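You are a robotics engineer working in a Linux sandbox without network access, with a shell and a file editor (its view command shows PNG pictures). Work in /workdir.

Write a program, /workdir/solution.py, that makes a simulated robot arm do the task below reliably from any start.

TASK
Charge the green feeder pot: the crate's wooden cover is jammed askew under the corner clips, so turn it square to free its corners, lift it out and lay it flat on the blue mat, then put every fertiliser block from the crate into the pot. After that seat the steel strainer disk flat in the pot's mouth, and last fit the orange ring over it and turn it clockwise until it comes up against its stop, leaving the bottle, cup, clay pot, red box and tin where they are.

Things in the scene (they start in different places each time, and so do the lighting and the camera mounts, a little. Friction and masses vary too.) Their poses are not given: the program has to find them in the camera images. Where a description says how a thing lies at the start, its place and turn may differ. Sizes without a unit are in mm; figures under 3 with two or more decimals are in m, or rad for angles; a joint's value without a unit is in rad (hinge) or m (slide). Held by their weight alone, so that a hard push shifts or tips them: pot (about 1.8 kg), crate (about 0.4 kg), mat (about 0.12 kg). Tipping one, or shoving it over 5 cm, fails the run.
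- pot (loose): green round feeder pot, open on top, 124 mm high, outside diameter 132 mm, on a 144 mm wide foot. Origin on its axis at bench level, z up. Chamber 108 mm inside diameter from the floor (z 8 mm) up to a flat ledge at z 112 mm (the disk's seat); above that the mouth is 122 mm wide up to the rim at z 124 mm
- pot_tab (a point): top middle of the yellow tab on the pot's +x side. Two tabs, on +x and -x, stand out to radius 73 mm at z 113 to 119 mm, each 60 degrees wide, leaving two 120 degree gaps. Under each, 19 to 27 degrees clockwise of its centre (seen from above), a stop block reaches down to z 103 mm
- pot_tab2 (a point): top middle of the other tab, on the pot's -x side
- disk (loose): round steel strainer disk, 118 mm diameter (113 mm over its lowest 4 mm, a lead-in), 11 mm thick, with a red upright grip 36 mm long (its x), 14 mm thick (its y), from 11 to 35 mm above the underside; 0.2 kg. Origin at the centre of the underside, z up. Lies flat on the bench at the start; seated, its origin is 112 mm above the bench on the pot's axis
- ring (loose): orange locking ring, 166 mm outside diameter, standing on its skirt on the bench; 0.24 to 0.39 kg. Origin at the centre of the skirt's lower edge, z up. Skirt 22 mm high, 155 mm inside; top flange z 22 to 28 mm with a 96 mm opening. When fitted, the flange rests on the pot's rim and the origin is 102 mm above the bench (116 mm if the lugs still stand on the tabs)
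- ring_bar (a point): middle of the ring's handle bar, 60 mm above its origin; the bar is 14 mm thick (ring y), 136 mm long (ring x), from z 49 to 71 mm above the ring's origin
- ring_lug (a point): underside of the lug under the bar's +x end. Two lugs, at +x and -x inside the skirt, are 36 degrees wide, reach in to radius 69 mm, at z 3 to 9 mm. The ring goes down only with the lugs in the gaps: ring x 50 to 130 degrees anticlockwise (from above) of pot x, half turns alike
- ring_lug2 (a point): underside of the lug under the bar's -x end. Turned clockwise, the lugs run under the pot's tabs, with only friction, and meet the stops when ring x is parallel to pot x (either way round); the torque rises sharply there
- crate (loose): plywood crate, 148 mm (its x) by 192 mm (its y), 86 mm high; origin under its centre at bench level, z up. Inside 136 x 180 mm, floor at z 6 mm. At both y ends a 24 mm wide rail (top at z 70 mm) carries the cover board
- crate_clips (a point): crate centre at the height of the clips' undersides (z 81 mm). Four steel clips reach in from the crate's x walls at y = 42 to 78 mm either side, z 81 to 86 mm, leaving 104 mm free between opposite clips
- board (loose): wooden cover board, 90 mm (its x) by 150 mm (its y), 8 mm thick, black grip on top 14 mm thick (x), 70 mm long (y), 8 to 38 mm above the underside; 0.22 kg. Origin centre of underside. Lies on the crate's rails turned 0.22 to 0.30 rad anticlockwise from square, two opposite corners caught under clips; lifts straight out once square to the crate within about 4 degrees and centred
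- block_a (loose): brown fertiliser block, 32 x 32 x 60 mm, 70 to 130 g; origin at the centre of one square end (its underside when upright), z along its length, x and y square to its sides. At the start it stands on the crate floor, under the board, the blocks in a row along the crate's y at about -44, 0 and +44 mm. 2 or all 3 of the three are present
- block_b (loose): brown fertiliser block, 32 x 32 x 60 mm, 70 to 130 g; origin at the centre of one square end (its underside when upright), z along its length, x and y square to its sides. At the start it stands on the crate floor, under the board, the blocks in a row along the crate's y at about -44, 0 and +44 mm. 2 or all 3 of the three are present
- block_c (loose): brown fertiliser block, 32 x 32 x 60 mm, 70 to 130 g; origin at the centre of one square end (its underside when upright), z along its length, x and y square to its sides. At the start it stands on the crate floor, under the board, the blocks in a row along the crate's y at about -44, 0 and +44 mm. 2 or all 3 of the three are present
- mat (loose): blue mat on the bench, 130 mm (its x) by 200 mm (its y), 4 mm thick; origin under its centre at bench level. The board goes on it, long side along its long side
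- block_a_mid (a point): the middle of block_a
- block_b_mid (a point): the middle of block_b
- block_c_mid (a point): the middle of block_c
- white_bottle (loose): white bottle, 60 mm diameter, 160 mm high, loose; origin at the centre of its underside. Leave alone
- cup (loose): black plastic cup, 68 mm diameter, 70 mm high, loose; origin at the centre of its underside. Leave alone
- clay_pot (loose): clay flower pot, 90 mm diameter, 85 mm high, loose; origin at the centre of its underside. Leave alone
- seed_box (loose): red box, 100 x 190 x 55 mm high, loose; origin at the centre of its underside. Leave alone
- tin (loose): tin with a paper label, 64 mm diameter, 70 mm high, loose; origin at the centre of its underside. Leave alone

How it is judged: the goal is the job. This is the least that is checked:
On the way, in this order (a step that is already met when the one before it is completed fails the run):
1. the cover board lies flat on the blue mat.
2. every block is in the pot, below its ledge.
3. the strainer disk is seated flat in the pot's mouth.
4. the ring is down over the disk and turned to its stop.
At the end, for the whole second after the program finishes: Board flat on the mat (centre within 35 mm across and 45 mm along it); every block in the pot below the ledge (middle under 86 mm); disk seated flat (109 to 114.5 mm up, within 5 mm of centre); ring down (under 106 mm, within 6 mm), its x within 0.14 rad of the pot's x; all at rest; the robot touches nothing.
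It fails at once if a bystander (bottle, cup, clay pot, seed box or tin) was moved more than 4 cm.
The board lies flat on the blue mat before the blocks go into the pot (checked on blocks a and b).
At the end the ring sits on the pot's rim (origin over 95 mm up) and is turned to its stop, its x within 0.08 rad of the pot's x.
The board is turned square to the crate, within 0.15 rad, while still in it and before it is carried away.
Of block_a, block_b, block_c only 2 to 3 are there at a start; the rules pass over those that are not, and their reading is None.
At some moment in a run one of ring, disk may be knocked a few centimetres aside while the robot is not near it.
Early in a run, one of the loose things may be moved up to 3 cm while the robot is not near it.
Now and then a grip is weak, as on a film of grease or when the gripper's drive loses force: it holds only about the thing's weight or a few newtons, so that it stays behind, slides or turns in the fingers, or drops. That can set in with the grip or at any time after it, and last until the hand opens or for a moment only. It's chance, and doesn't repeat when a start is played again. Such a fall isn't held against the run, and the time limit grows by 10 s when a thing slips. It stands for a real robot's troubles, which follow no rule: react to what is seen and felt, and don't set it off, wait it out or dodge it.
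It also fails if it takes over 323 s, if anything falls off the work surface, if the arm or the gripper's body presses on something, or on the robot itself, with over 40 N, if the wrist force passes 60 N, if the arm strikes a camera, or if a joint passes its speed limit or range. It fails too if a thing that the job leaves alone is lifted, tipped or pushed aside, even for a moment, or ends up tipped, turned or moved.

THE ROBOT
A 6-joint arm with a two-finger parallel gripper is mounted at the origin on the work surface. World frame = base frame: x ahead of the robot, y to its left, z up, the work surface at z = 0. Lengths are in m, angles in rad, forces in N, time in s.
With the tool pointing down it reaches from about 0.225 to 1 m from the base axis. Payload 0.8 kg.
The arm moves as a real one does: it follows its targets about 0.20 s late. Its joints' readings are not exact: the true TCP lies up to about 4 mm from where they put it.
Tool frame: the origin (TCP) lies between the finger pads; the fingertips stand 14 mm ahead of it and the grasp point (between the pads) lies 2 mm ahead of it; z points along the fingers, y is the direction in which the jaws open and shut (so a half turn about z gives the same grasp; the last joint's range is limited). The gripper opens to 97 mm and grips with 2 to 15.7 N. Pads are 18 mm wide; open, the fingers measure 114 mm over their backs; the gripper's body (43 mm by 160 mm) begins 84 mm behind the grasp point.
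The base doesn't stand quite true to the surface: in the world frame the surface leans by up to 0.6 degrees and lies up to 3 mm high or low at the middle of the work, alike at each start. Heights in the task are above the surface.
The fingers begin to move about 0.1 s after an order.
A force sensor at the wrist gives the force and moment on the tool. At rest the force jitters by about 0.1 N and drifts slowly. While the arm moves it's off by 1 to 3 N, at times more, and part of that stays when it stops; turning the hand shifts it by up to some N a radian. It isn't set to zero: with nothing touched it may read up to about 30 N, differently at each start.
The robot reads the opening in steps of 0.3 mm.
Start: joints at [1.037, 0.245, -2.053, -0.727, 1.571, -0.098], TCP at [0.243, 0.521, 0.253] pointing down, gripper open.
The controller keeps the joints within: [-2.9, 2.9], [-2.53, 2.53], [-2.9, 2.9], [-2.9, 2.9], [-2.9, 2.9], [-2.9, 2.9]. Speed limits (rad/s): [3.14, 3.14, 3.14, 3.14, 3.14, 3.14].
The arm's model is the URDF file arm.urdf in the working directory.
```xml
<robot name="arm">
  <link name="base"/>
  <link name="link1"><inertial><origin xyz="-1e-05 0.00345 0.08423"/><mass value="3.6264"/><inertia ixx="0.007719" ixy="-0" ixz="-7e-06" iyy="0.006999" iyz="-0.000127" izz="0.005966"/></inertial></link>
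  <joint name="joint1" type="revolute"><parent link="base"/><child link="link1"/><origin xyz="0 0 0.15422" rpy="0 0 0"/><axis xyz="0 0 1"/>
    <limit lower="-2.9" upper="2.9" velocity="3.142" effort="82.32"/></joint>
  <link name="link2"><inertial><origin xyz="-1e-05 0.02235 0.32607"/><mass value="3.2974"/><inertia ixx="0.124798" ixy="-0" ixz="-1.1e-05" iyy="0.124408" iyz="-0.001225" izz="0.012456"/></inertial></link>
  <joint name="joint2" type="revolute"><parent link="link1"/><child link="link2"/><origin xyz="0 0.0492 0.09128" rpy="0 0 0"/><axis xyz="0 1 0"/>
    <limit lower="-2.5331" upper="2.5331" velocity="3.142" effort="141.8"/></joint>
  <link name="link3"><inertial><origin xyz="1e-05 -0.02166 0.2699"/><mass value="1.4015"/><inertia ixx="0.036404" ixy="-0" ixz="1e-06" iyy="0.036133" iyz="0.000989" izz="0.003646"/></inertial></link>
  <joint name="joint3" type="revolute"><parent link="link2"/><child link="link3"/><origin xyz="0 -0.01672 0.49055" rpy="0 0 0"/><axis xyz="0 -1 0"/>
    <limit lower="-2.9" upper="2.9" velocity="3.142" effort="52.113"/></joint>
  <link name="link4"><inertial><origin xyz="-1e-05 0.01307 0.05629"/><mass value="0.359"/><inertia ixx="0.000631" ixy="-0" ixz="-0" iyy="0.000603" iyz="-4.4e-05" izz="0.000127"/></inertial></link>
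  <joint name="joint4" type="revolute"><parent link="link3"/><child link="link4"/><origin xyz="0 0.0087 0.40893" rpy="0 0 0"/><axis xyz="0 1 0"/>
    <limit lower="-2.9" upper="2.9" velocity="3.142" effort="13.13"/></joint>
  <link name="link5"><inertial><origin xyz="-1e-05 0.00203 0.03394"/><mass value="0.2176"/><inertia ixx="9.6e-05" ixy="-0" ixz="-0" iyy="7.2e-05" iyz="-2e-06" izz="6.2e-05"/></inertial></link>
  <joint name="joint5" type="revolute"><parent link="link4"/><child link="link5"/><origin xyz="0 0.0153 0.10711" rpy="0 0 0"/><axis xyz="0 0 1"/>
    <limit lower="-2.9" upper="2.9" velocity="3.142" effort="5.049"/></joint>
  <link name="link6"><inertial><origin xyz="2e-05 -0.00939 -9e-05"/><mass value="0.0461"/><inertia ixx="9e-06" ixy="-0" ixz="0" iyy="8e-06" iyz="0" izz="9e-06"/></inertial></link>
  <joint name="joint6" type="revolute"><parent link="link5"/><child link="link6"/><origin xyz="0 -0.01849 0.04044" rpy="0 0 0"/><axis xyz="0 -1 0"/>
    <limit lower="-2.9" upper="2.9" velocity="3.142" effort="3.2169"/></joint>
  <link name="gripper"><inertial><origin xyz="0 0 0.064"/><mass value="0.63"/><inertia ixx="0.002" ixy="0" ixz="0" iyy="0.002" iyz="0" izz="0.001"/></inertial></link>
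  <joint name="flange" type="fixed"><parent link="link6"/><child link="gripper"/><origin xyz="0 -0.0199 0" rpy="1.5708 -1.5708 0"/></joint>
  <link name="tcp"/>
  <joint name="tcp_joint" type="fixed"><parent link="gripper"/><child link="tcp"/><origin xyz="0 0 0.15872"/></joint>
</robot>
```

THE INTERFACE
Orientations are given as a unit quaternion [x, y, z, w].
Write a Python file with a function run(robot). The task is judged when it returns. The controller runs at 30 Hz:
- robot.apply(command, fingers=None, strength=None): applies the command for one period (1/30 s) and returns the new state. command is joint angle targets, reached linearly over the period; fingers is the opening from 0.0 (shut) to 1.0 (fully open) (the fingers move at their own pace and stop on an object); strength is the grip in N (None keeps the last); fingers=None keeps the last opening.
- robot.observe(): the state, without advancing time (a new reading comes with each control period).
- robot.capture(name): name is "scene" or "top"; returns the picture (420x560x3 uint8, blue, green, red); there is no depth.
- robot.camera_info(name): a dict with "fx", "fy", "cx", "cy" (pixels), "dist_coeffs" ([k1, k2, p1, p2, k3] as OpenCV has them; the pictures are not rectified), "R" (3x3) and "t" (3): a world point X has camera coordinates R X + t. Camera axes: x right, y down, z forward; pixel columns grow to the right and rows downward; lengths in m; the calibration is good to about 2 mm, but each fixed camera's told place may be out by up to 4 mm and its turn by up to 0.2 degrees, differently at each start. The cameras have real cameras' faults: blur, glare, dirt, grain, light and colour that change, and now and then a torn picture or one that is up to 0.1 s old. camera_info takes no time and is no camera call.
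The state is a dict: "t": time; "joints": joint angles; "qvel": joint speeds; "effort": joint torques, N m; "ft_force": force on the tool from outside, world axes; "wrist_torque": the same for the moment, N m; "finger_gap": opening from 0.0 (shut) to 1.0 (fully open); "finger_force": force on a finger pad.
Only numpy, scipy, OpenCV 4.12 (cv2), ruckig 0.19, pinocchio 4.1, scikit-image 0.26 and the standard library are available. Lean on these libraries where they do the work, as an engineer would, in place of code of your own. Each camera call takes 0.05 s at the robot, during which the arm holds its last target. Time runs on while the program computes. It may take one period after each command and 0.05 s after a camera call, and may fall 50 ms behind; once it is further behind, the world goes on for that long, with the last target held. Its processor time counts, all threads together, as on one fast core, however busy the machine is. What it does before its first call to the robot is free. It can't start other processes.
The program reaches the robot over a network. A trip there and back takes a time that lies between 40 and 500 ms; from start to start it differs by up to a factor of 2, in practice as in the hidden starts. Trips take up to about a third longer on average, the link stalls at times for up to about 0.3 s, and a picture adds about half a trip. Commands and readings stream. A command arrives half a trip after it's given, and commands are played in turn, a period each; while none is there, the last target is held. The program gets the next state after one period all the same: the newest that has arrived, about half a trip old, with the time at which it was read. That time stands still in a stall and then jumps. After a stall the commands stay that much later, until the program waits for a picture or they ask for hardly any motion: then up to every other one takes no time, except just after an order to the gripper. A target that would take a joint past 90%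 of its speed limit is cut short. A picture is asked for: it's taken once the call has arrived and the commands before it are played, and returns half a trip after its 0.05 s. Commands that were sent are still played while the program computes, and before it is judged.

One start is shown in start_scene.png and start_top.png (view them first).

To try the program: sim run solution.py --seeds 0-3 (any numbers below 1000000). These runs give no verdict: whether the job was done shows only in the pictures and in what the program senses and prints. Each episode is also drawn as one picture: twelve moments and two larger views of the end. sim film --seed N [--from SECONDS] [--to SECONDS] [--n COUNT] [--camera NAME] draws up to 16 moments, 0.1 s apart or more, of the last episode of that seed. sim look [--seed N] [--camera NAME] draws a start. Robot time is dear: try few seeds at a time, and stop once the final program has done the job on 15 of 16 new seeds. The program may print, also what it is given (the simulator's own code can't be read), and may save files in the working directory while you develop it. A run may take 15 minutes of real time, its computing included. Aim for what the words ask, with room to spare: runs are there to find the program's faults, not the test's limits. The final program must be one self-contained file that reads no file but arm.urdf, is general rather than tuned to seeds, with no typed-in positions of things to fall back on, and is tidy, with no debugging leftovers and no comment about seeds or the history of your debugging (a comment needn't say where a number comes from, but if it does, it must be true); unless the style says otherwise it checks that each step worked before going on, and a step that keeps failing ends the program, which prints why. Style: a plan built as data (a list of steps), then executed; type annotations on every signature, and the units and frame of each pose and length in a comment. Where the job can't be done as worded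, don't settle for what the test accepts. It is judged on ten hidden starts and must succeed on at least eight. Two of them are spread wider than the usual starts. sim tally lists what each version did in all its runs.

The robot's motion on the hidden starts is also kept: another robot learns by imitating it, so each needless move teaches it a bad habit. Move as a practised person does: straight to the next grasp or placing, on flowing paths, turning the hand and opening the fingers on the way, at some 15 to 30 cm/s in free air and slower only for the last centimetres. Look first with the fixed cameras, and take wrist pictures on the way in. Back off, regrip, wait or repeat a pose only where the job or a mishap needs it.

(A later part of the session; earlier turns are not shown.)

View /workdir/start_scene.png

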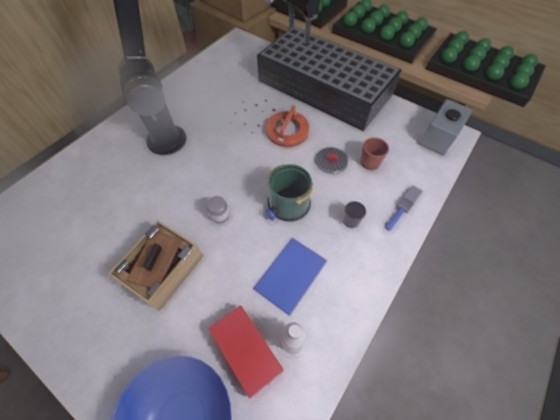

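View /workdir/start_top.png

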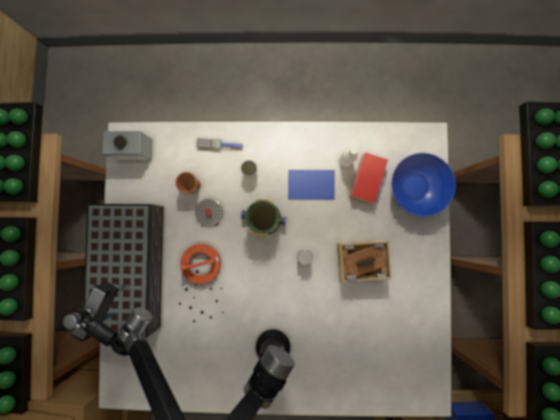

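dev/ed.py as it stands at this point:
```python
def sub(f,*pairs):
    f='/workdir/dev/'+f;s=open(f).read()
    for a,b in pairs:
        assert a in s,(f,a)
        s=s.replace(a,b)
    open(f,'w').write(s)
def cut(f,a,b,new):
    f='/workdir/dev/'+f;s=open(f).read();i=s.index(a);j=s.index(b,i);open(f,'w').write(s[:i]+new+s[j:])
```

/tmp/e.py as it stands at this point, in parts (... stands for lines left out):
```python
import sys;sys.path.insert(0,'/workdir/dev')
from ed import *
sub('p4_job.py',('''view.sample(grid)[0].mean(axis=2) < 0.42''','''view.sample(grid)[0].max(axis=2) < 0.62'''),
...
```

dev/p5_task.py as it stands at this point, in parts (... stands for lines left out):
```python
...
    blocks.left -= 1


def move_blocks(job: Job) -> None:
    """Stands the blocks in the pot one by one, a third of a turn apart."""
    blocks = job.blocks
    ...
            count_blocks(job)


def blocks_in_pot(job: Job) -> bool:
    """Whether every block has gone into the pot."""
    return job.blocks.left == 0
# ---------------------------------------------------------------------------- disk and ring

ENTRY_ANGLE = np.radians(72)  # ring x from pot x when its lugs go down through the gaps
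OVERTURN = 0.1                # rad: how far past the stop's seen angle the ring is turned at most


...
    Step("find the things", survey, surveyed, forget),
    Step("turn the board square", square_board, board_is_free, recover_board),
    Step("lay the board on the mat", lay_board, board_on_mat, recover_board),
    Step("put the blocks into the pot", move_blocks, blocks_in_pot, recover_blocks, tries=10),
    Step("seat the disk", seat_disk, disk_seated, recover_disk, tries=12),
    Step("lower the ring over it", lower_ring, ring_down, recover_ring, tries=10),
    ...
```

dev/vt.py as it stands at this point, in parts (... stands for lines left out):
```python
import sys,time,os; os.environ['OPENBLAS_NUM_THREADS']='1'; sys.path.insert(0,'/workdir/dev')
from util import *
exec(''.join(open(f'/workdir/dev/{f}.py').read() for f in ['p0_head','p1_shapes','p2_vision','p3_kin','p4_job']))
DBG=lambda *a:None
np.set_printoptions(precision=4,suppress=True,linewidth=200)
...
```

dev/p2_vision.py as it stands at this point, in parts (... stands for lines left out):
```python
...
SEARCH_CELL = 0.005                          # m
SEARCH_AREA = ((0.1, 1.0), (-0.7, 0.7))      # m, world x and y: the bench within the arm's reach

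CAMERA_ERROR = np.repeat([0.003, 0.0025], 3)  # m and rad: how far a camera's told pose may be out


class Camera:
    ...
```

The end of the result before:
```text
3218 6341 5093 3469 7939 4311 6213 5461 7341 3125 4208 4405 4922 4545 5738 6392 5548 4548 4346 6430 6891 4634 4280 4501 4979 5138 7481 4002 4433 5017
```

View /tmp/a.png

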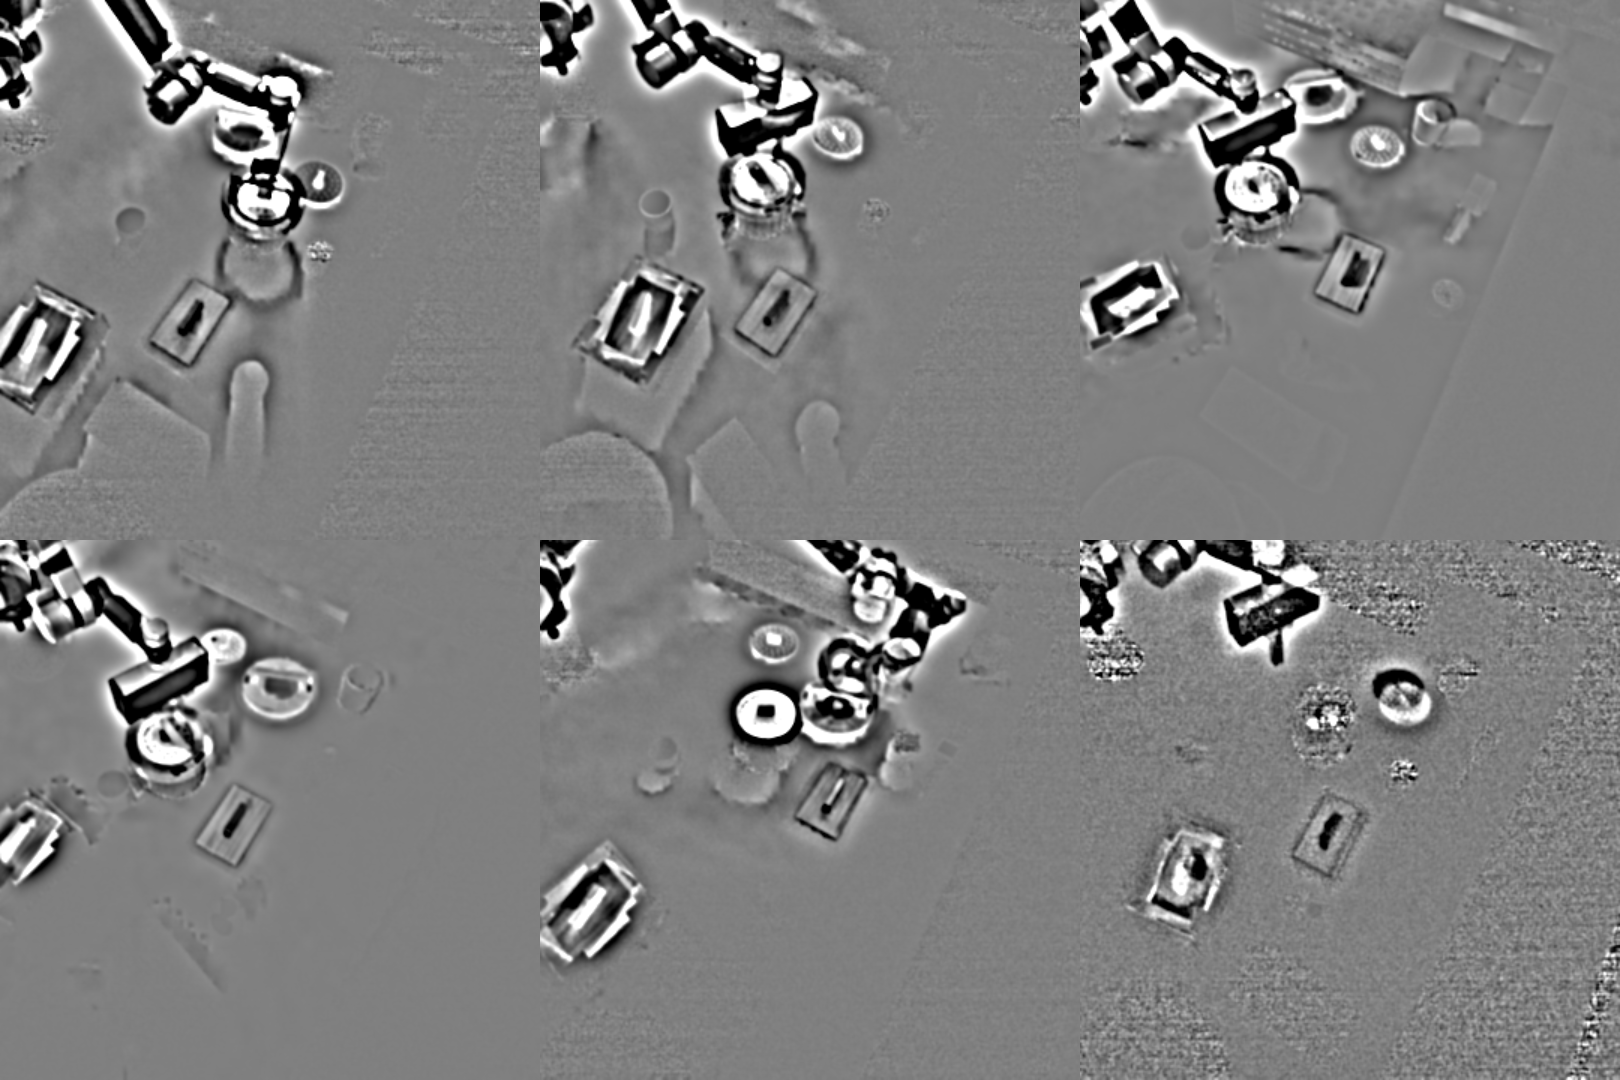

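```bash
cd /workdir; cat > /tmp/e.py <<'E'
import sys;sys.path.insert(0,'/workdir/dev')
from ed import *
f='p5_task.py'
sub(f,('OVERTURN = 0.1 ','OVERTURN = 0.08'),('recover_blocks, tries=10','recover_blocks, tries=14'),('move_blocks, blocks','move_block, blocks'))
cut(f,'def move_blocks','def blocks_in_pot','''def move_block(job: Job) -> None:
    """Stands the next block in the pot, a third of a turn from the one before."""
    blocks = job.blocks
    if blocks.left is None:
        count_blocks(job)
    if not job.holds("block"):
        blocks.taken_from = None
        if blocks.row:
            take_from_row(job)
        else:
            take_stray(job)
    if job.holds("block"):
        put_block(job)
        count_blocks(job)


''')
E
python /tmp/e.py; cat > dev/final.py <<'E'
import ast,re
s=''.join(open(f'/workdir/dev/{f}.py').read() for f in ['p0_head','p1_shapes','p2_vision','p3_kin','p4_job','p5_task'])
s=''.join(l for l in s.splitlines(True) if not re.match(r'\s*(DBG\(|self\.debug)',l)).rstrip()+'\n'
open('/workdir/solution.py','w').write(s)
t=ast.parse(s)
for n in ast.walk(t):
    if isinstance(n,ast.FunctionDef):
        if n.returns is None or any(a.annotation is None and a.arg!='self' for a in n.args.args): print('annot',n.name)
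names=set(re.findall(r'(?m)^\s*(?:def|class) (\w+)',s))|set(re.findall(r'\b[A-Z][A-Z_]{2,}\b',s))|set(re.findall(r'self\.(\w+)',s))|{'replace','suppress','deque','Optional','Any'}
for n in sorted(names):
    if len(re.findall(r'\b'+n+r'\b',s))<2: print('unused',n)
for i,l in enumerate(s.splitlines(),1):
    if len(l)>120: print(i,len(l),l.strip()[:170])
print(len(s.splitlines()))
E
python dev/final.py
```

```text
unused CC_STAT_AREA
unused INTER_AREA
unused INTER_LINEAR
unused LOCAL
unused __getitem__
unused run
482 121 shares, image = self.shares(p, self.view.blur).reshape(len(clear), -1) * clear, self.image.reshape(-1, 3) * clear
565 122 near = cv2.dilate((small.min(axis=2) < 0.99).astype(np.float32), cv2.getStructuringElement(cv2.MORPH_ELLIPSE, (5, 5)))
778 122 if self.state["finger_force"] < 0.5 * GRIP_FORCE and np.linalg.norm((self.command - self.gripped_at)[:3]) < 0.006:
866 127 self.calibration.add(hand.landmark(), {view.camera: 1.0}, (seen - hand.pose)[:2], 0.0008 + 0.009 / max(certainty, 0.1))
873 122 self.calibration.add(body.landmark(), dict(zip(self.cameras.values(), (1.0, -1.0))), (first - second)[:2], 0.0008)
888 121 guess = fit(self.views, Body(name, guess), np.multiply(spread, (1, 1, 1, 0, 1, 1)), others, True, self.doubt)
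920 122 results = [self.measure(name, p, LEVEL, rough=True) for p in self.likeliest(name, guesses, 1) if stayed[0] < 0.93]
1004 122 new = np.maximum(np.linalg.norm((tints - before)[..., :2], axis=2) / 0.04 - 0.8, earlier.arm_mask | earlier.hand_mask)
1034 123 def loose_blocks(scene: Scene, earlier: Sequence[View], contrast: float, known: Sequence[Body], near: Array) -> list[Body]:
1037 127 views = [replace(view, image=1 - share[..., None] * (1 - np.float32(BROWN))) for view, share in zip(scene.views, evidence)]
1451 125 arm.move(above_bench(arm.goal + 0.028 * way_out, height_of(arm.goal) - 0.0005), 0.015, arm.pressing(20.0), stop=True)
1481 122 found = loose_blocks(scene, blocks.earlier or scene.views, blocks.contrast, blocks.in_pot + list(blocks.row.values()),
1516 122 spot = above_bench(pose(*(a + b)[:3] / 2, np.arctan2(b[Y] - a[Y], b[X] - a[X])), POT_FLOOR + BLOCK_LENGTH + 0.002)
1879
```

```bash
cd /workdir; cat > /tmp/e.py <<'E'
import sys;sys.path.insert(0,'/workdir/dev')
from ed import *
sub('p2_vision.py',('''        shares, image = self.shares(p, self.view.blur).reshape(len(clear), -1) * clear, self.image.reshape(-1, 3) * clear
''','''        shares = self.shares(p, self.view.blur).reshape(len(clear), -1) * clear
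        image = self.image.reshape(-1, 3) * clear
'''),('cv2.dilate((small.min(axis=2) < 0.99).astype(np.float32), cv2.getStructuringElement(cv2.MORPH_ELLIPSE, (5, 5)))','cv2.dilate((small.min(axis=2) < 0.99).astype(np.float32), ROUND_BRUSH)'),
('\nCAMERA_ERROR =','ROUND_BRUSH = cv2.getStructuringElement(cv2.MORPH_ELLIPSE, (5, 5))\nCAMERA_ERROR ='))
sub('p3_kin.py',('cv2.getStructuringElement(cv2.MORPH_ELLIPSE, (5, 5))','ROUND_BRUSH'),
('''        if self.state["finger_force"] < 0.5 * GRIP_FORCE and np.linalg.norm((self.command - self.gripped_at)[:3]) < 0.006:''','''        lifted = np.linalg.norm((self.command - self.gripped_at)[:3]) > 0.006
        if self.state["finger_force"] < 0.5 * GRIP_FORCE and not lifted:'''))
sub('p4_job.py',('''        self.calibration.add(hand.landmark(), {view.camera: 1.0}, (seen - hand.pose)[:2], 0.0008 + 0.009 / max(certainty, 0.1))''','''        error = 0.0008 + 0.009 / max(certainty, 0.1)
        self.calibration.add(hand.landmark(), {view.camera: 1.0}, (seen - hand.pose)[:2], error)'''),
('''        self.calibration.add(body.landmark(), dict(zip(self.cameras.values(), (1.0, -1.0))), (first''','''        signs = dict(zip(self.cameras.values(), (1.0, -1.0)))
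        self.calibration.add(body.landmark(), signs, (first'''),
('''            guess = fit(self.views, Body(name, guess), np.multiply(spread, (1, 1, 1, 0, 1, 1)), others, True, self.doubt)''','''            unturned = np.multiply(spread, (1, 1, 1, 0, 1, 1))
            guess = fit(self.views, Body(name, guess), unturned, others, True, self.doubt)'''),
('''        results = [self.measure(name, p, LEVEL, rough=True) for p in self.likeliest(name, guesses, 1) if stayed[0] < 0.93]''','''        guesses = self.likeliest(name, guesses, 1) if stayed[0] < 0.93 else []
        results = [self.measure(name, p, LEVEL, rough=True) for p in guesses]'''),
('''    new = np.maximum(np.linalg.norm((tints - before)[..., :2], axis=2) / 0.04 - 0.8, earlier''','''    changed = np.linalg.norm((tints - before)[..., :2], axis=2) / 0.04 - 0.8
    new = np.maximum(changed, earlier'''),
('known: Sequence[Body], near: Array) -> list[Body]:','known: Sequence[Body],\n                 near: Array) -> list[Body]:'),
('np.float32(BROWN))) for view, share','np.float32(BROWN)))\n             for view, share'))
sub('p5_task.py',('''        arm.move(above_bench(arm.goal + 0.028 * way_out, height_of(arm.goal) - 0.0005), 0.015,''','''        drawn_out = above_bench(arm.goal + 0.028 * way_out, height_of(arm.goal) - 0.0005)
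        arm.move(drawn_out, 0.015,'''),
('''    found = loose_blocks(scene, blocks.earlier or scene.views, blocks.contrast, blocks.in_pot + list(blocks.row.values()),
                         job.arm.lost_at)''','''    known = blocks.in_pot + list(blocks.row.values())
    found = loose_blocks(scene, blocks.earlier or scene.views, blocks.contrast, known, job.arm.lost_at)'''),
('''        spot = above_bench(pose(*(a + b)[:3] / 2, np.arctan2(b[Y] - a[Y], b[X] - a[X])), POT_FLOOR''','''        between = pose(*(a + b)[:3] / 2, np.arctan2(b[Y] - a[Y], b[X] - a[X]))
        spot = above_bench(between, POT_FLOOR'''))
E
python /tmp/e.py; python dev/final.py | tail -3; sed -n '/^# -* handling/,/^# -* disk and ring/p' solution.py | head -c 29500
```

```bash
cd /workdir; sed -n '/^# -* disk and ring/,$p' solution.py
```

```text
unused __getitem__
unused run
1890
# --------------------------------------------------------------------------------- handling

CLEAR_HEIGHT = 0.17  # m: the hand and its load cross the bench above the tallest thing on it
FINGERTIPS = 0.012   # m below the grasp point
FINGER = 0.0085      # m, thickness at the pads
SENSOR = 0.161       # m above the grasp point
CREEP = 0.007        # m/s: slow enough to stop the bare fingers on a hard surface


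@dataclass(frozen=True)
class Grasp:
    """How a thing is taken."""
    hand: Array     # the hand's pose in the thing's frame
    width: float    # m between the pads when it is held
    opening: float  # m between the pads on the way in and out


GRASPS = {
    "board": Grasp(pose(z=0.027, yaw=np.pi / 2), 0.014, 0.044),
    "block": Grasp(pose(z=0.046), 0.032, 0.06),
    "lying block": Grasp(pose(z=0.02), 0.032, 0.06),
    "disk": Grasp(pose(z=0.029), 0.014, 0.046),
    "ring": Grasp(pose(z=0.066), 0.014, 0.05),
}


class Blocks:
    """What is known of the fertiliser blocks."""

    def __init__(self) -> None:
        self.row: dict[float, Body] = {}  # those standing in the crate, by their place (m along its y)
        self.seen: dict[float, list[float]] = {y: [] for y in ROW}  # each place's contrasts so far
        self.cleared: set[float] = set()  # places that are done with
        self.taken_from: Optional[float] = None  # the place of the one in the hand
        self.contrast = 0.0               # rad of hue between a block and the plywood
        self.left: Optional[int] = None   # how many are not in the pot yet
        self.count = 0                    # how many there are
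        self.in_pot: list[Body] = []
        self.bearing: Optional[float] = None  # rad, world: from the pot's axis to the first spot in it
        self.disturbed = False            # one has slipped, so they may not be where they were put
        self.earlier: list[View] = []     # pictures from before that


class Job:
    """The robot, what it knows of the scene, and the moves that all steps share."""

    def __init__(self, robot: Any) -> None:
        self.arm = Arm(robot)
        self.scene = Scene(self.arm)
        self.blocks = Blocks()
        self.fixtures = np.zeros((0, 3))  # m, world frame: points under tall dark things
        self.load: Optional[Body] = None  # the thing last taken
        self.grip = pose()                # the hand's pose in that thing's frame
        self.unloaded = 0.0               # N: the upward force read before it was taken
        self.aim = pose()                 # m, world frame: correction learnt from catching on the pot
        self.aside = pose()               # world frame: where the hand last stepped aside to
        self.catches = 0                  # how often the load has caught on the pot
        self.finished: set[str] = set()   # "disk" and "ring", once touch has confirmed them

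    def holds(self, name: str) -> bool:
        """Whether the thing is in the fingers."""
        return self.arm.held_width is not None and self.load.name.endswith(name)

    def load_at(self, hand: Array) -> Array:
        """The held thing's pose with the hand at the given pose (world frame)."""
        return compose(hand, relative(self.grip, pose()))

    def hand_for(self, p: Array, turn: float = 0.0) -> Array:
        """The hand's pose (world frame) that puts the held thing at pose p, either way round.

        The wrist is left room to turn by `turn` (rad) afterwards.
        """
        hand = compose(p, self.grip)
        return compose(p + pose(yaw=self.arm.reachable_yaw(hand, turn) - hand[YAW]), self.grip)

    def grasp_pose(self, body: Body, grasp: Grasp, turn: float = 0.0) -> Array:
        """The hand's pose (world frame) for a grasp, with the jaws the handier way round."""
        hand = compose(body.pose, grasp.hand)
        hand[YAW] = self.arm.reachable_yaw(hand, turn)
        return hand

    def rise(self, z: float) -> None:
        """Goes straight up to the world height z (m), unless the hand is that high already."""
        if self.arm.goal[Z] < z:
            self.arm.move(at_height(self.arm.goal, z), FREE)

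    def cross_to(self, hand: Array, opening: Optional[float] = None) -> None:
        """Rises clear of everything and heads for the spot above a hand pose, turning on the way."""
        arm = self.arm
        cruise = max(hand[Z], CLEAR_HEIGHT + (FINGERTIPS if arm.held_width is None else self.grip[Z]))
        if apart(arm.goal, hand) < 0.02 and abs(arm.goal[YAW] - hand[YAW]) < 0.3 and arm.goal[Z] < cruise:
            cruise = max(hand[Z], arm.goal[Z])
        self.rise(cruise)
        arm.opening = opening or arm.opening
        arm.move(at_height(hand, cruise), FREE)

    def hover(self, hand: Array, opening: float, settle: float = 0.0) -> None:
        """Brings the open hand to 5 cm above a grasp pose, and takes a look after `settle` (s)."""
        above = hand + pose(z=0.05)
        self.cross_to(above, opening)
        self.arm.move(above, FREE, stop=True)
        self.arm.wait(settle)
        self.scene.look()

    def take(self, body: Body, grasp: Grasp, hand: Array, careful: float = 0.0) -> None:
        """Goes down to a hand pose and grips the body, taking a look while the fingers close.

        The last `careful` m are crept, for a thing whose pose is in doubt.
        """
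        arm = self.arm
        arm.opening = grasp.opening
        if careful:
            arm.move(compose(hand, pose(z=careful)), NEAR, stop=True)
            arm.wait(0.5)
        self.unloaded = arm.wrench(8)[Z]
        touched = arm.pressing(1.5 if careful else 6.0)
        arm.move(compose(hand, pose(z=0.008)), CREEP if careful else NEAR, touched)
        arm.move(hand, CREEP if careful else CLOSE, touched, stop=True)
        arm.wait(0.1)
        arm.opening = 0.0
        arm.wait(0.1)
        self.scene.look()
        arm.await_fingers()
        if not -0.004 < arm.gap - grasp.width < (0.008 if careful else 0.004):
            arm.lost_at = hand
            raise Mishap(f"the fingers missed the {body.name}")
        arm.held_width, arm.gripped_at = grasp.width, arm.goal
        # The jaws centre and square the thing; where they hold it along the pads is as reached.
        self.load, self.grip = body, relative(body.pose, arm.actual)
        quarters = round(self.grip[YAW] / (np.pi / 2))
        self.grip[YAW], self.grip[X if quarters % 2 else Y] = quarters * np.pi / 2, 0.0
        body.pose = self.load_at(arm.actual)

    def touch_top(self, hand: Array, highest: float, lowest: float) -> float:
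        """Lowers the shut fingers until they touch something; returns its height (m) above the bench.

        The search runs between two such heights, at a hand pose's place and yaw.
        """
        arm, start = self.arm, above_bench(hand, highest + FINGERTIPS)
        self.cross_to(start)
        arm.move(start, NEAR, stop=True)
        arm.opening = 0.002
        arm.wait(0.6)
        try:
            arm.move(above_bench(hand, lowest + FINGERTIPS), 0.005, arm.pressing(1.5), stop=True)
        except Contact:
            return height_of(arm.goal) - FINGERTIPS
        raise Mishap("there is nothing where it was seen")

    def ease_up(self, limit: float) -> None:
        """Lifts the load slowly at first, and puts it back if it pulls with over `limit` (N)."""
        arm, start = self.arm, self.arm.goal
        try:
            arm.move(start + pose(z=0.034), CLOSE, lambda: arm.wrench(3)[Z] < self.unloaded - limit)
        except Contact:
            arm.move(start, CLOSE, stop=True)
            arm.held_width = None
            raise Mishap(f"the {self.load.name} is caught") from None

    def set_down(self, hand: Array, speed: float, early: float = 0.022) -> None:
        """Lowers the load to a hand pose, or until it stands on something up to `early` (m) above."""
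        arm = self.arm
        touched = arm.pressing(5.0 if speed > CLOSE else 2.0)
        try:
            arm.move(hand + pose(z=0.01), speed, touched)
            arm.move(hand, min(speed, CLOSE), touched, stop=True)
            arm.wait(0.1, touched)
        except Contact:
            if arm.actual[Z] > hand[Z] + early:
                raise
            arm.wait(0.3)

    def let_go(self, opening: float) -> None:
        """Opens the fingers to `opening` (m), taking a look while they move."""
        self.load.pose = self.load_at(self.arm.goal)
        self.arm.held_width, self.arm.opening = None, opening
        self.arm.wait(0.15)
        self.scene.look()

    def back_off(self) -> None:
        """Frees the fingers and lifts the empty hand clear."""
        arm = self.arm
        if arm.opening == 0.0:
            arm.opening = max(arm.gap + 0.008, 0.03)
            arm.wait(0.3)
        self.rise(CLEAR_HEIGHT + FINGERTIPS + 0.02)

    def step_aside(self) -> None:
        """Swings the arm out of both cameras' way, unless it has just done so, and takes a look."""
        hand = self.arm.goal
        if apart(hand, self.aside) > 0.001:
            bearing = np.arctan2(hand[Y], hand[X])
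            swing = 0.7 if bearing < 0.6 else -0.9
            self.rise(CLEAR_HEIGHT + 0.05)
            self.aside = compose(pose(z=self.arm.goal[Z], yaw=bearing + swing), pose(x=0.45, yaw=hand[YAW] - bearing))
            self.arm.move(self.aside, FREE, stop=True)
        self.arm.wait(0.25)
        self.scene.look()

    def find_again(self, name: str) -> None:
        """After a mishap, finds the board, disk or ring; the arm steps aside only if it has moved."""
        scene, last, lost_at = self.scene, self.scene[name], self.arm.goal
        self.back_off()
        self.arm.move(self.arm.goal, FREE, stop=True)
        self.arm.wait(0.25)
        scene.look()
        score, found = scene.measure(name, last, LEVEL)
        if rests_flat(scene.things[name]) and score > LEAST_LIKENESS[name] + 0.12 and apart(found, last) < MOVED:
            scene.things[name].pose = found
        else:
            self.step_aside()
            scene.search(name, lost_at)


def rests_flat(body: Body) -> bool:
    """Whether a thing's height and lean are known from what it lies on, not just from sight."""
    return lean(body.pose) < 0.01 and min(abs(height_of(body.pose) - rest) for rest in RESTS[body.name]) < 0.002


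def survey(job: Job) -> None:
    """Finds all the things while the arm is still out of the way."""
    scene = job.scene
    scene.look(calibrate=False)
    for name in ("pot", "mat", "crate"):
        scene.find(name)
    scene.refit("board", compose(scene["crate"], pose(z=RAILS, yaw=0.26)), LEVEL)
    for name in ("pot", "mat", "crate"):
        scene.tie_views(name)
    scene.find("ring")
    scene.tie_views("ring")
    scene.find("disk")
    job.fixtures = scene.fixtures()


def surveyed(job: Job) -> bool:
    """Whether all the things were found."""
    return "disk" in job.scene.things


def forget(job: Job) -> None:
    """Drops what a failed survey found."""
    job.scene.things.clear()


# ------------------------------------------------------------------------------------ board

def board_in_crate(job: Job) -> bool:
    """Whether the board lies on the crate's rails, below the clips."""
    board = relative(job.scene["crate"], job.scene["board"])
    return abs(board[X]) < 0.025 and abs(board[Y]) < 0.025 and board[Z] < RAILS + 0.008


def take_board(job: Job) -> None:
    """Grips the board; in the crate, the closing jaws also centre it between the clips."""
    scene, board, grasp = job.scene, job.scene.things["board"], GRASPS["board"]
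    job.hover(job.grasp_pose(board, grasp), grasp.opening, settle=0.25)
    if board_in_crate(job):
        in_crate = relative(scene["crate"], board.pose)
        board.pose = compose(scene.track("crate"), in_crate)
        centred = relative(scene["crate"], scene.track("board")) * (0, 1, 1, 1, 1, 1)
        board.pose = compose(scene["crate"], centred)
    elif rests_flat(board):
        scene.track("board")
    job.take(board, grasp, job.grasp_pose(board, grasp), careful=0.0 if rests_flat(board) else 0.038)
    scene.refresh("mat")


def square_board(job: Job) -> None:
    """Turns the board on its rails until it is square to the crate."""
    arm, scene = job.arm, job.scene
    if not job.holds("board"):
        take_board(job)
    askew = wrap(scene["board"][YAW] - scene["crate"][YAW], np.pi)
    arm.move(arm.goal - pose(yaw=askew), CLOSE, stop=True, turn_rate=0.7)
    if arm.gap > arm.held_width + 0.002:
        arm.held_width = None
        raise Mishap("the board did not turn with the hand")
    job.load.pose = job.load_at(arm.goal)


def board_is_free(job: Job) -> bool:
    """Whether the board is held square to the crate, or is out of it."""
    askew = wrap(job.scene["board"][YAW] - job.scene["crate"][YAW], np.pi)
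    return not board_in_crate(job) or job.holds("board") and abs(askew) < 0.03


def lay_board(job: Job) -> None:
    """Lifts the board out between the clips and lays it on the mat."""
    scene = job.scene
    if not job.holds("board"):
        take_board(job)
    if board_in_crate(job) and apart(job.arm.goal, job.arm.gripped_at) < 0.01:
        job.ease_up(5.0)
    hand = job.hand_for(above_bench(scene["mat"], MAT_TOP + 0.001))
    job.cross_to(hand)
    job.set_down(hand, FREE, early=0.1)
    job.let_go(GRASPS["board"].opening)
    scene.refit("board", above_bench(scene["board"], MAT_TOP), LEVEL)
    scene.refresh("mat")
    if not board_on_mat(job):
        raise Mishap("the board does not lie well on the mat")


def board_on_mat(job: Job) -> bool:
    """Whether the board lies flat on the mat, long side along long side."""
    board = relative(job.scene["mat"], job.scene["board"])
    return (not job.holds("board") and abs(board[X]) < 0.02 and abs(board[Y]) < 0.025
            and abs(wrap(board[YAW], np.pi)) < 0.2 and board[Z] < MAT_TOP + 0.012 and lean(job.scene["board"]) < 0.15)


def recover_board(job: Job) -> None:
    """Finds the board again if it is out of the hand."""
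    if not job.holds("board"):
        job.find_again("board")


# ----------------------------------------------------------------------------------- blocks

ROW = (0.044, 0.0, -0.044)  # m along the crate's y: where blocks stand at the start
SPOT_RADIUS = 0.029         # m from the pot's axis to each of three spots on its floor
BLOCK_LENGTH = 0.06         # m
LOWEST_IN_POT = 0.047       # m above the bench: the grasp point with the gripper's body 7 mm over the rim


def count_blocks(job: Job, afresh: bool = False) -> None:
    """Finds the blocks that stand in their places in the crate; those seen before stay unless `afresh`."""
    scene, blocks = job.scene, job.blocks
    scene.refresh("crate")
    places = {y: compose(scene["crate"], pose(y=y, z=CRATE_FLOOR, yaw=np.pi / 2)) for y in ROW}
    contrasts = {y: block_contrast(scene, p) for y, p in places.items()}
    for y, contrast in contrasts.items():
        blocks.seen[y] = [contrast] if afresh or blocks.left is None else blocks.seen[y] + [contrast]
    if blocks.left is None:  # at least two are there, which shows what a block looks like in this light
        blocks.contrast = float(np.mean(sorted(contrasts.values())[1:]))
        if blocks.contrast < 0.08:
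            raise Mishap("cannot see the blocks")
    least = (0.55 if afresh else 0.36) * blocks.contrast
    blocks.row = {y: Body("block", places[y]) for y in ROW if y not in blocks.cleared
                  and (y in blocks.row and not afresh or np.mean(blocks.seen[y]) > least)}
    if afresh:
        blocks.cleared.update(set(ROW) - set(blocks.row))
    blocks.left = max(blocks.left or 0, len(blocks.row))
    blocks.count = max(blocks.count, blocks.left + len(blocks.in_pot))


def finger_points(hand: Array, opening: float, thickness: float = FINGER) -> Array:
    """World points (m) that cover both fingers, seen from above, at the given opening (m)."""
    offset = np.array([0.0, (opening + thickness) / 2, 0.0])
    finger = patch(0.009, thickness / 2, 4)
    return placed(np.vstack([finger + offset, finger - offset]), hand)


def finger_room(job: Job, hand: Array, opening: float, neighbours: Sequence[Body]) -> float:
    """How far (m, up to 3 mm) a hand at a pose (world frame) keeps from the crate, the pot and other blocks."""
    crate = job.scene.things["crate"]
    gaps = [0.003] + [other.clearance(finger_points(hand, opening)) for other in neighbours]
    points = finger_points(hand, opening, 0.013)  # the fingers are thicker where they pass the crate's rim
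    if crate.clearance(hand[None, :3]) < 0:
        x, y, _ = np.abs((points - crate.pose[:3]) @ rotation(crate.pose)).T
        return min(gaps + [0.068 - x.max(), 0.066 - y.max(), np.maximum(0.052 - x, 0.042 - y).min()])
    return min(gaps + [crate.clearance(points), Body("hand", hand).clearance(job.scene["pot"][None, :3]) - 0.075])


def stray_grasp(job: Job, block: Body, neighbours: Sequence[Body]) -> tuple[float, Grasp]:
    """The grasp of a fallen block that leaves the fingers most room, and that room (m)."""
    usual, length = GRASPS[block.name], 2 * block.shape.corners[:, X].max()
    shifts = (0.0, 0.008, -0.008, 0.016, -0.016) if length > 0.05 else (0.0, 0.006, -0.006)
    holds = [(pose(x=x), usual.width) for x in shifts]
    holds += [(pose(y=y, yaw=np.pi / 2), length) for y in (0.0, 0.006, -0.006)]
    options = [Grasp(usual.hand + shift, width, width + play) for play in (0.028, 0.018) for shift, width in holds]
    rooms = [finger_room(job, compose(block.pose, grasp.hand), grasp.opening, neighbours) for grasp in options]
    return max(rooms), options[int(np.argmax(rooms))]


def take_stray(job: Job) -> None:
    """Feels whether a fallen block stands or lies, and takes it or first draws it out of a corner."""
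    arm, scene, crate = job.arm, job.scene, job.scene.things["crate"]
    strays = find_strays(job)
    if not strays:
        return
    place, floor = strays[0].pose, height_of(strays[0].pose)
    in_crate = crate.clearance(place[None, :3]) < 0
    outward = place - (crate.pose if in_crate else scene["pot"])
    way_out = pose(*outward[:2]) / max(np.hypot(*outward[:2]), 0.02) * (-1 if in_crate else 1)
    hand = above_bench(pose(*(place + 0.007 * way_out)[:3], np.arctan2(way_out[Y], way_out[X])))
    hand[YAW] = arm.reachable_yaw(hand)
    top = job.touch_top(hand, CRATE_RIM + 0.004 if in_crate else floor + BLOCK_LENGTH + 0.008, floor + 0.024)
    standing = top > floor + 0.05
    block = fit_block(scene, "block" if standing else "lying block", place, scene.others("") + strays[1:])
    room, grasp = stray_grasp(job, block, strays[1:])
    if room < (-0.004 if standing else 0.0) or top > floor + BLOCK_LENGTH + 0.004:
        drawn_out = above_bench(arm.goal + 0.028 * way_out, height_of(arm.goal) - 0.0005)
        arm.move(drawn_out, 0.015, arm.pressing(20.0), stop=True)
        arm.wait(0.3)
        return
    hand = job.grasp_pose(block, grasp)
    careful = (CRATE_RIM if in_crate else top) + FINGERTIPS + 0.006 - height_of(hand)
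    arm.move(at_height(arm.goal, hand[Z] + careful + 0.01), NEAR)
    job.take(block, grasp, hand, careful)


def take_from_row(job: Job) -> None:
    """Takes the next of the blocks that stand in their places in the crate."""
    scene, blocks, grasp = job.scene, job.blocks, GRASPS["block"]
    y, block = next(iter(blocks.row.items()))
    others = scene.others("") + [other for other in blocks.row.values() if other is not block]
    spread = (0.006, 0.006, 0, 0.15, 0, 0) if blocks.disturbed else (0.002, 0.002, 0, 0, 0, 0)
    place, block.pose = block.pose, fit(scene.views, block, spread, others, rough=blocks.disturbed)
    hand = job.grasp_pose(block, grasp)
    job.cross_to(hand, grasp.opening)
    del blocks.row[y]
    blocks.cleared.add(y)
    job.take(block, grasp, hand, careful=0.04 if apart(place, block.pose) > 0.007 else 0.0)
    blocks.taken_from = y
    if not blocks.disturbed:
        blocks.earlier = scene.views


def find_strays(job: Job) -> list[Body]:
    """The fallen blocks outside the pot; those that fell into it are noted as done."""
    scene, blocks = job.scene, job.blocks
    job.step_aside()
    known = blocks.in_pot + list(blocks.row.values())
    found = loose_blocks(scene, blocks.earlier or scene.views, blocks.contrast, known, job.arm.lost_at)
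    for block in found[:blocks.left - len(blocks.row)]:
        if apart(block.pose, scene["pot"]) < 0.06:
            blocks.in_pot.append(block)
            blocks.left -= 1
    strays = [block for block in found if apart(block.pose, scene["pot"]) >= 0.06][:blocks.left - len(blocks.row)]
    if not strays and blocks.left > len(blocks.row):
        over_pot = apart(job.arm.lost_at, scene["pot"]) < 0.07
        miscounted = not blocks.disturbed and blocks.count > 2
        if not (over_pot or miscounted):
            raise Mishap("cannot find a fallen block")
        blocks.left -= 1
    return strays


def spot_in_pot(job: Job) -> Array:
    """The pose (world frame) at which to leave the held block, clear of those in the pot."""
    pot, blocks = job.scene["pot"], job.blocks
    if blocks.bearing is None:
        blocks.bearing = job.load.pose[YAW]
    upright = job.load.name == "block"
    local = pose(x=SPOT_RADIUS) if upright else pose(x=0.018, yaw=np.pi / 2)
    turns = np.radians([0, 120, 240, 60, 180, 300, 30, 90, 150, 210, 270, 330])
    spots = [compose(above_bench(pose(*pot[:3], blocks.bearing + turn), POT_FLOOR + 0.0015), local) for turn in turns]
    standing = [block for block in blocks.in_pot if block.name == "block"]

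    def room(spot: Array, others: Sequence[Body]) -> float:
        points = np.vstack([placed(patch(*job.load.shape.corners[:, :2].max(axis=0)), spot),
                            finger_points(compose(spot, job.grip), job.arm.held_width + 0.008)])
        return min([0.001] + [other.clearance(points) for other in others])

    spot = max(spots, key=lambda spot: (room(spot, standing), room(spot, blocks.in_pot)))
    if not upright and room(spot, standing) < 0 and len(standing) > 1:  # no room: it goes across two tops
        a, b = standing[0].pose, standing[1].pose
        between = pose(*(a + b)[:3] / 2, np.arctan2(b[Y] - a[Y], b[X] - a[X]))
        spot = above_bench(between, POT_FLOOR + BLOCK_LENGTH + 0.002)
    return spot


def put_block(job: Job) -> None:
    """Carries the held block into the pot and leaves it there."""
    arm, scene, blocks = job.arm, job.scene, job.blocks
    scene.refresh("pot")
    spot = spot_in_pot(job)
    hand = job.hand_for(spot)
    hand[Z] = max(hand[Z], above_bench(hand, LOWEST_IN_POT)[Z])
    over_tops = at_height(hand, max(hand[Z], above_bench(hand, POT_FLOOR + BLOCK_LENGTH + 0.015)[Z] + job.grip[Z]))
    job.cross_to(hand + 0.25 * pose(*(scene["pot"] - spot)[:2]))
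    known = len(blocks.in_pot) == blocks.count - blocks.left and all(
        abs(apart(block.pose, scene["pot"]) - SPOT_RADIUS) < 0.004 and block.name == "block" for block in blocks.in_pot)
    try:
        arm.move(over_tops, NEAR, arm.pressing(5.0))
        if known and job.load.name == "block":
            job.set_down(hand, NEAR)
        else:  # a block may end up on a lying one, but not upright on an upright one
            arm.move(over_tops, NEAR, stop=True)
            arm.wait(0.3)
            job.set_down(hand, 0.02, early=0.04 if job.load.name == "block" else 0.047)
    except Contact:
        blocks.bearing += np.radians(40)
        raise
    job.let_go(arm.held_width + 0.008)
    blocks.in_pot.append(job.load)
    blocks.left -= 1


def move_block(job: Job) -> None:
    """Stands the next block in the pot, a third of a turn from the one before."""
    blocks = job.blocks
    if blocks.left is None:
        count_blocks(job)
    if not job.holds("block"):
        blocks.taken_from = None
        if blocks.row:
            take_from_row(job)
        else:
            take_stray(job)
    if job.holds("block"):
        put_block(job)
        count_blocks(job)


def blocks_in_pot(job: Job) -> bool:
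    """Whether every block has gone into the pot."""
    return job.blocks.left == 0


def recover_blocks(job: Job) -> None:
    """Lifts a block that is still held; otherwise looks at what stands in the crate and in the pot."""
    blocks = job.blocks
    if job.holds("block"):
        job.rise(CLEAR_HEIGHT + job.grip[Z])
        return
    if job.load.name.endswith("block") and all(job.load is not block for block in blocks.in_pot):
        blocks.disturbed = True
        blocks.cleared.discard(blocks.taken_from)
    job.back_off()
    job.step_aside()
    count_blocks(job, afresh=True)
    if blocks.row and blocks.left > len(blocks.row) and apart(job.arm.lost_at, job.scene["pot"]) < 0.15:
        find_strays(job)


# ---------------------------------------------------------------------------- disk and ring
```

```text
# ---------------------------------------------------------------------------- disk and ring

ENTRY_ANGLE = np.radians(72)  # ring x from pot x when its lugs go down through the gaps
OVERTURN = 0.08               # rad: how far past the stop's seen angle the ring is turned at most


def disk_grasp(job: Job) -> Grasp:
    """The disk's grasp: the usual one, unless the gripper's body would then meet something tall.

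    If so the jaws take the grip by its ends, or off centre, and slide the disk away as they close.
    """
    usual, disk = GRASPS["disk"], job.scene["disk"]
    if height_of(disk) > 0.06:
        return usual
    tall = np.vstack([job.fixtures, placed(np.c_[arc(0.073), np.zeros(24)], job.scene["pot"])])
    options = [Grasp(compose(usual.hand + pose(yaw=yaw), pose(y=y)), width, width + 0.032 + 2 * abs(y))
               for y in (0.0, 0.007, -0.007, 0.014, -0.014) for yaw, width in ((0.0, usual.width), (np.pi / 2, 0.036))]
    return max(options, key=lambda grasp: min(0.01, Body("hand", compose(disk, grasp.hand)).clearance(tall)))


def fetch(job: Job, name: str) -> None:
    """Takes the disk or the ring, after a last look in case it has been knocked aside."""
    arm, scene, body = job.arm, job.scene, job.scene.things[name]

    def grasp_now() -> tuple[Grasp, Array]:
        grasp = disk_grasp(job) if name == "disk" else GRASPS[name]
        return grasp, job.grasp_pose(body, grasp) if name == "disk" else ring_grasp_pose(job)

    flat = rests_flat(body)
    if flat:
        scene.refresh(name)
    before, clearer, in_plain_sight = body.pose, scene.views, max(scene.in_sight(body)) > 0.9
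    grasp, hand = grasp_now()
    job.hover(hand, grasp.opening)
    if flat and apart(scene.track(name), before) < MOVED and in_plain_sight:
        body.pose = fit(clearer, Body(name, before), LEVEL, scene.others(name))
    grasp, hand = grasp_now()
    if apart(hand, arm.goal) > 0.005 or abs(hand[YAW] - arm.goal[YAW]) > 0.15:
        arm.opening = grasp.opening
        arm.move(hand + pose(z=0.05), NEAR, stop=True)
    job.take(body, grasp, hand, careful=0.0 if flat else 0.038)
    job.aim, job.catches = pose(), 0
    if apart(body.pose, scene["pot"]) > 0.13:
        scene.refresh("pot")


def ring_grasp_pose(job: Job) -> Array:
    """The hand's pose (world frame) on the ring's bar, the way round that takes least turning in all."""
    arm, scene = job.arm, job.scene
    if ring_down(job):
        return job.grasp_pose(scene.things["ring"], GRASPS["ring"], -angle_to_stop(job) - OVERTURN)
    hand = compose(scene["ring"], GRASPS["ring"].hand)
    entries = wrist_yaws(scene["pot"] + pose(yaw=ENTRY_ANGLE), -ENTRY_ANGLE - OVERTURN)
    hand[YAW] = min(wrist_yaws(hand, 0.0), key=lambda yaw: abs(yaw - arm.goal[YAW]) + 1.1 * np.abs(entries - yaw).min())
    return hand


def measure_over_pot(job: Job, hand: Array) -> None:
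    """Stops at a hand pose above the pot and measures how the load really sits in the fingers."""
    arm, scene, name = job.arm, job.scene, job.load.name
    # Stopping a little short spares the base joint a reversal, which its friction makes inexact.
    sideways = np.array([-hand[Y], hand[X]]) / np.hypot(hand[X], hand[Y])
    short = hand + pose(*(0.006 * sideways * np.sign(sideways @ (arm.goal - hand)[:2])))
    job.cross_to(short)
    arm.move(short, NEAR, stop=True)
    arm.wait(0.25)
    scene.look(calibrate=False)
    arm.watch(None)
    expected = Body(name, job.load_at(arm.actual))
    views = scene.views[1:] if name == "disk" else scene.views  # from above, the hand hides most of the disk
    seen = fit(views, expected, (0.004, 0.004, 0, 0, 0, 0), scene.others(name), rough=True, doubt=0.0003)
    pads = rotation(arm.actual)[:, X]  # the jaws have centred it, so it can be off only along the pads
    job.grip = relative(expected.pose + pose(*pads * (pads @ (seen - expected.pose)[:3])), arm.actual)


def insert(job: Job, seat: Array, edge: float, turn: float = 0.0) -> float:
    """Lowers the held thing to the pose `seat`; returns how much higher (m) it came to a stand.

    It could catch on the pot from `edge` (m) above the seat. If it does, the moment tells on which
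    side, and the next try is aimed to clear that. One that stops at another height, or keeps
    stopping, may have slid down in the fingers, and is left standing where it is.
    """
    arm = job.arm
    if job.catches == 0:
        measure_over_pot(job, job.hand_for(seat, turn) + pose(z=edge + 0.033))
    else:
        arm.move(arm.goal + pose(z=0.012), 0.02)
    hand = job.hand_for(seat + job.aim, turn)
    arm.move(hand + pose(z=edge + 0.012), 0.06, stop=job.catches > 0)
    arm.wait(0.3 * (job.catches > 0))
    free, touched = arm.wrench(8), arm.pressing(1.6)
    try:
        arm.move(hand + pose(z=edge + 0.003), 0.025, touched)
        arm.move(hand + pose(z=edge - 0.004), 0.009, touched)
        arm.move(hand, 0.025, touched, stop=True)
        arm.wait(0.2, touched)
    except Contact:
        short = arm.goal[Z] - hand[Z]
        arm.wait(0.2)
        force, moment = np.split(arm.wrench(8) - free, 2)
        depth = SENSOR + job.grip[Z]
        side = np.array([-moment[Y] - depth * force[X], moment[X] - depth * force[Y]])  # lever arm times force
        if not min(edge - 0.002, 0.009) < short < edge + 0.007 or job.catches == 3:
            return short
        if np.linalg.norm(side) > 0.012 * abs(force[Z]):
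            # The disk goes inside the rim and must move off that side; the ring goes round it.
            job.aim[:2] += (0.003 if job.load.name == "ring" else -0.0025) * side / np.linalg.norm(side)
        job.catches += 1
        raise Mishap(f"the {job.load.name} caught on the pot") from None
    return 0.0


def feel_disk(job: Job) -> None:
    """Touches the top of the disk's grip, to learn how high the disk lies on the pot."""
    disk, grip_top = job.scene.things["disk"], 0.035
    hand = job.grasp_pose(disk, GRASPS["disk"])
    height = job.touch_top(hand, POT_RIM + grip_top + 0.005, DISK_SEAT + grip_top - 0.004) - grip_top
    job.arm.move(job.arm.goal + pose(z=0.015), NEAR, stop=True)
    disk.pose = above_bench(disk.pose, height)
    if height < DISK_SEAT + 0.002:
        note_seated(job)


def note_seated(job: Job) -> None:
    """Records that the disk lies on the ledge."""
    disk = job.scene.things["disk"]
    disk.pose = above_bench(pose(*job.scene["pot"][:3], disk.pose[YAW]), DISK_SEAT)
    job.finished.add("disk")


def seat_disk(job: Job) -> None:
    """Lays the disk on the ledge in the pot's mouth and checks that it lies there."""
    scene = job.scene
    if not job.holds("disk"):
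        fetch(job, "disk")
    # Only its place along the pads is in doubt, and that is best seen with them across the line of sight.
    sight = scene["pot"][:3] - scene.cameras["scene"].position
    seat = above_bench(pose(*scene["pot"][:3], np.arctan2(sight[X], -sight[Y]) - job.grip[YAW]), DISK_SEAT + 0.001)
    short = insert(job, seat, 0.007)
    job.let_go(job.arm.held_width + 0.03)
    score, seen = scene.measure("disk", above_bench(scene["disk"], DISK_SEAT), LEVEL)
    if apart(seen, seat) > 0.012:
        raise Mishap("the disk does not lie in the pot's mouth")
    if short > 0.0015:
        feel_disk(job)
    else:
        note_seated(job)


def disk_seated(job: Job) -> bool:
    """Whether the disk was felt to go down to the ledge and seen to lie there."""
    return "disk" in job.finished


def recover_disk(job: Job) -> None:
    """Finds the disk again if it is out of the hand."""
    if not job.holds("disk"):
        job.find_again("disk")
        if apart(job.scene["disk"], job.scene["pot"]) < 0.045:
            feel_disk(job)


def lower_ring(job: Job) -> None:
    """Lowers the ring onto the pot's rim with its lugs in the gaps between the tabs."""
    scene = job.scene
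    if not job.holds("ring"):
        fetch(job, "ring")
        if apart(scene["ring"], scene["pot"]) < 0.02:
            job.ease_up(9.0)
    seat = above_bench(scene["pot"] + pose(yaw=ENTRY_ANGLE), RING_SEAT + 0.001)
    if insert(job, seat, 0.018, -ENTRY_ANGLE - OVERTURN) > 0.002:
        job.let_go(GRASPS["ring"].opening)
        raise Mishap("the ring did not go all the way down")
    job.load.pose = job.load_at(job.arm.goal)


def angle_to_stop(job: Job) -> float:
    """How far (rad) the ring has still to be turned clockwise."""
    return wrap(job.scene["ring"][YAW] - job.scene["pot"][YAW] - np.pi / 3, np.pi) + np.pi / 3


def ring_down(job: Job) -> bool:
    """Whether the ring's flange is on the pot's rim."""
    ring = job.scene["ring"]
    return apart(ring, job.scene["pot"]) < 0.009 and height_of(ring) < RING_SEAT + 0.008 and lean(ring) < 0.09


def sight_pot_yaw(job: Job) -> None:
    """Measures the pot's yaw by its taps, in case the ring has carried it round."""
    scene, pot = job.scene, job.scene.things["pot"]
    pot.pose = best_yaw(scene.views, pot, pot.pose[YAW] + np.arange(-0.3, 0.11, 0.02), scene.others("pot"))


def lock_ring(job: Job) -> None:
    """Turns the ring clockwise until its stop is felt or the pot comes along, lets go and checks it."""
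    arm, scene = job.arm, job.scene
    if not job.holds("ring"):
        fetch(job, "ring")
    ring, angle = job.load_at(arm.goal), max(angle_to_stop(job), 0.0)

    def turned(by: float) -> Array:
        return compose(ring - pose(yaw=by), job.grip)

    def resisted() -> bool:
        # The moment's zero drifts as the hand turns, so only a sudden rise counts.
        rise = arm.wrench()[5] - np.mean(list(arm.wrenches)[-10:-5], axis=0)[5]
        to_go = arm.actual[YAW] - turned(angle)[YAW]
        return rise > (0.09 if to_go < 0.03 else 0.3) or arm.gap > arm.held_width + 0.002

    felt = False
    try:
        for by in np.linspace(0, max(angle - 0.1, 0.0), 4)[1:]:
            arm.move(turned(by), CLOSE, resisted, turn_rate=0.9)
        arm.move(turned(angle + OVERTURN), CLOSE, resisted, stop=True, turn_rate=0.15)
        arm.wait(0.3, resisted)
    except Contact:
        felt = arm.gap < arm.held_width + 0.002
    job.let_go(GRASPS["ring"].opening)
    by_touch = angle_to_stop(job)
    scene.refit("ring", scene["ring"], ANYHOW)
    if ring_down(job):
        job.load.pose = above_bench(scene["ring"], RING_SEAT)
    if not felt:
        sight_pot_yaw(job)
    if not (ring_down(job) and by_touch < (0.045 if felt else -OVERTURN / 2) and abs(angle_to_stop(job)) < 0.08):
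        raise Mishap("the ring is not at its stop")
    job.finished.add("ring")


def ring_locked(job: Job) -> bool:
    """Whether the ring was felt to meet its stop and seen to stand there."""
    return "ring" in job.finished


def recover_ring(job: Job) -> None:
    """Finds the ring again if it is out of the hand."""
    if not job.holds("ring"):
        job.find_again("ring")
        if ring_down(job) and angle_to_stop(job) < 0:
            sight_pot_yaw(job)


def withdraw(job: Job) -> None:
    """Lifts the open hand off the ring's bar."""
    job.arm.move(job.arm.goal + pose(z=0.06), NEAR, stop=True)
    job.arm.wait(0.2)


def hand_is_clear(job: Job) -> bool:
    """Whether the fingertips are above the ring's bar."""
    return job.arm.actual[Z] - FINGERTIPS > job.scene["ring"][Z] + 0.085


# ------------------------------------------------------------------------------------- plan

@dataclass(frozen=True)
class Step:
    """One step of the plan: what to do, how to tell that it is done, and what to do if it fails."""
    title: str
    act: Callable[[Job], None]
    done: Callable[[Job], bool]
    recover: Callable[[Job], None]
    tries: int = 6


PLAN = [
    Step("find the things", survey, surveyed, forget),
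    Step("turn the board square", square_board, board_is_free, recover_board),
    Step("lay the board on the mat", lay_board, board_on_mat, recover_board),
    Step("put the blocks into the pot", move_block, blocks_in_pot, recover_blocks, tries=14),
    Step("seat the disk", seat_disk, disk_seated, recover_disk, tries=12),
    Step("lower the ring over it", lower_ring, ring_down, recover_ring, tries=10),
    Step("turn the ring to its stop", lock_ring, ring_locked, recover_ring),
    Step("withdraw", withdraw, hand_is_clear, Job.back_off),
]


def run(robot: Any) -> None:
    """Works through the plan, always at its first step that is not done."""
    job = Job(robot)
    tries = dict.fromkeys(PLAN, 0)
    failed: Optional[Step] = None
    reason = "its check keeps failing"
    while step := failed or next((step for step in PLAN if not step.done(job)), None):
        if tries[step] >= step.tries:
            print(f"Stopped: could not {step.title}: {reason}.")
            return
        try:
            (step.recover if failed else step.act)(job)
            tries[step] += not failed
            failed = None
        except Mishap as mishap:
            tries[step] += 1
            failed, reason = step, str(mishap)
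            print(f"{job.arm.state['t']:.1f} s, {step.title}: {reason}")
    print("Done: the pot is charged and locked.")
```

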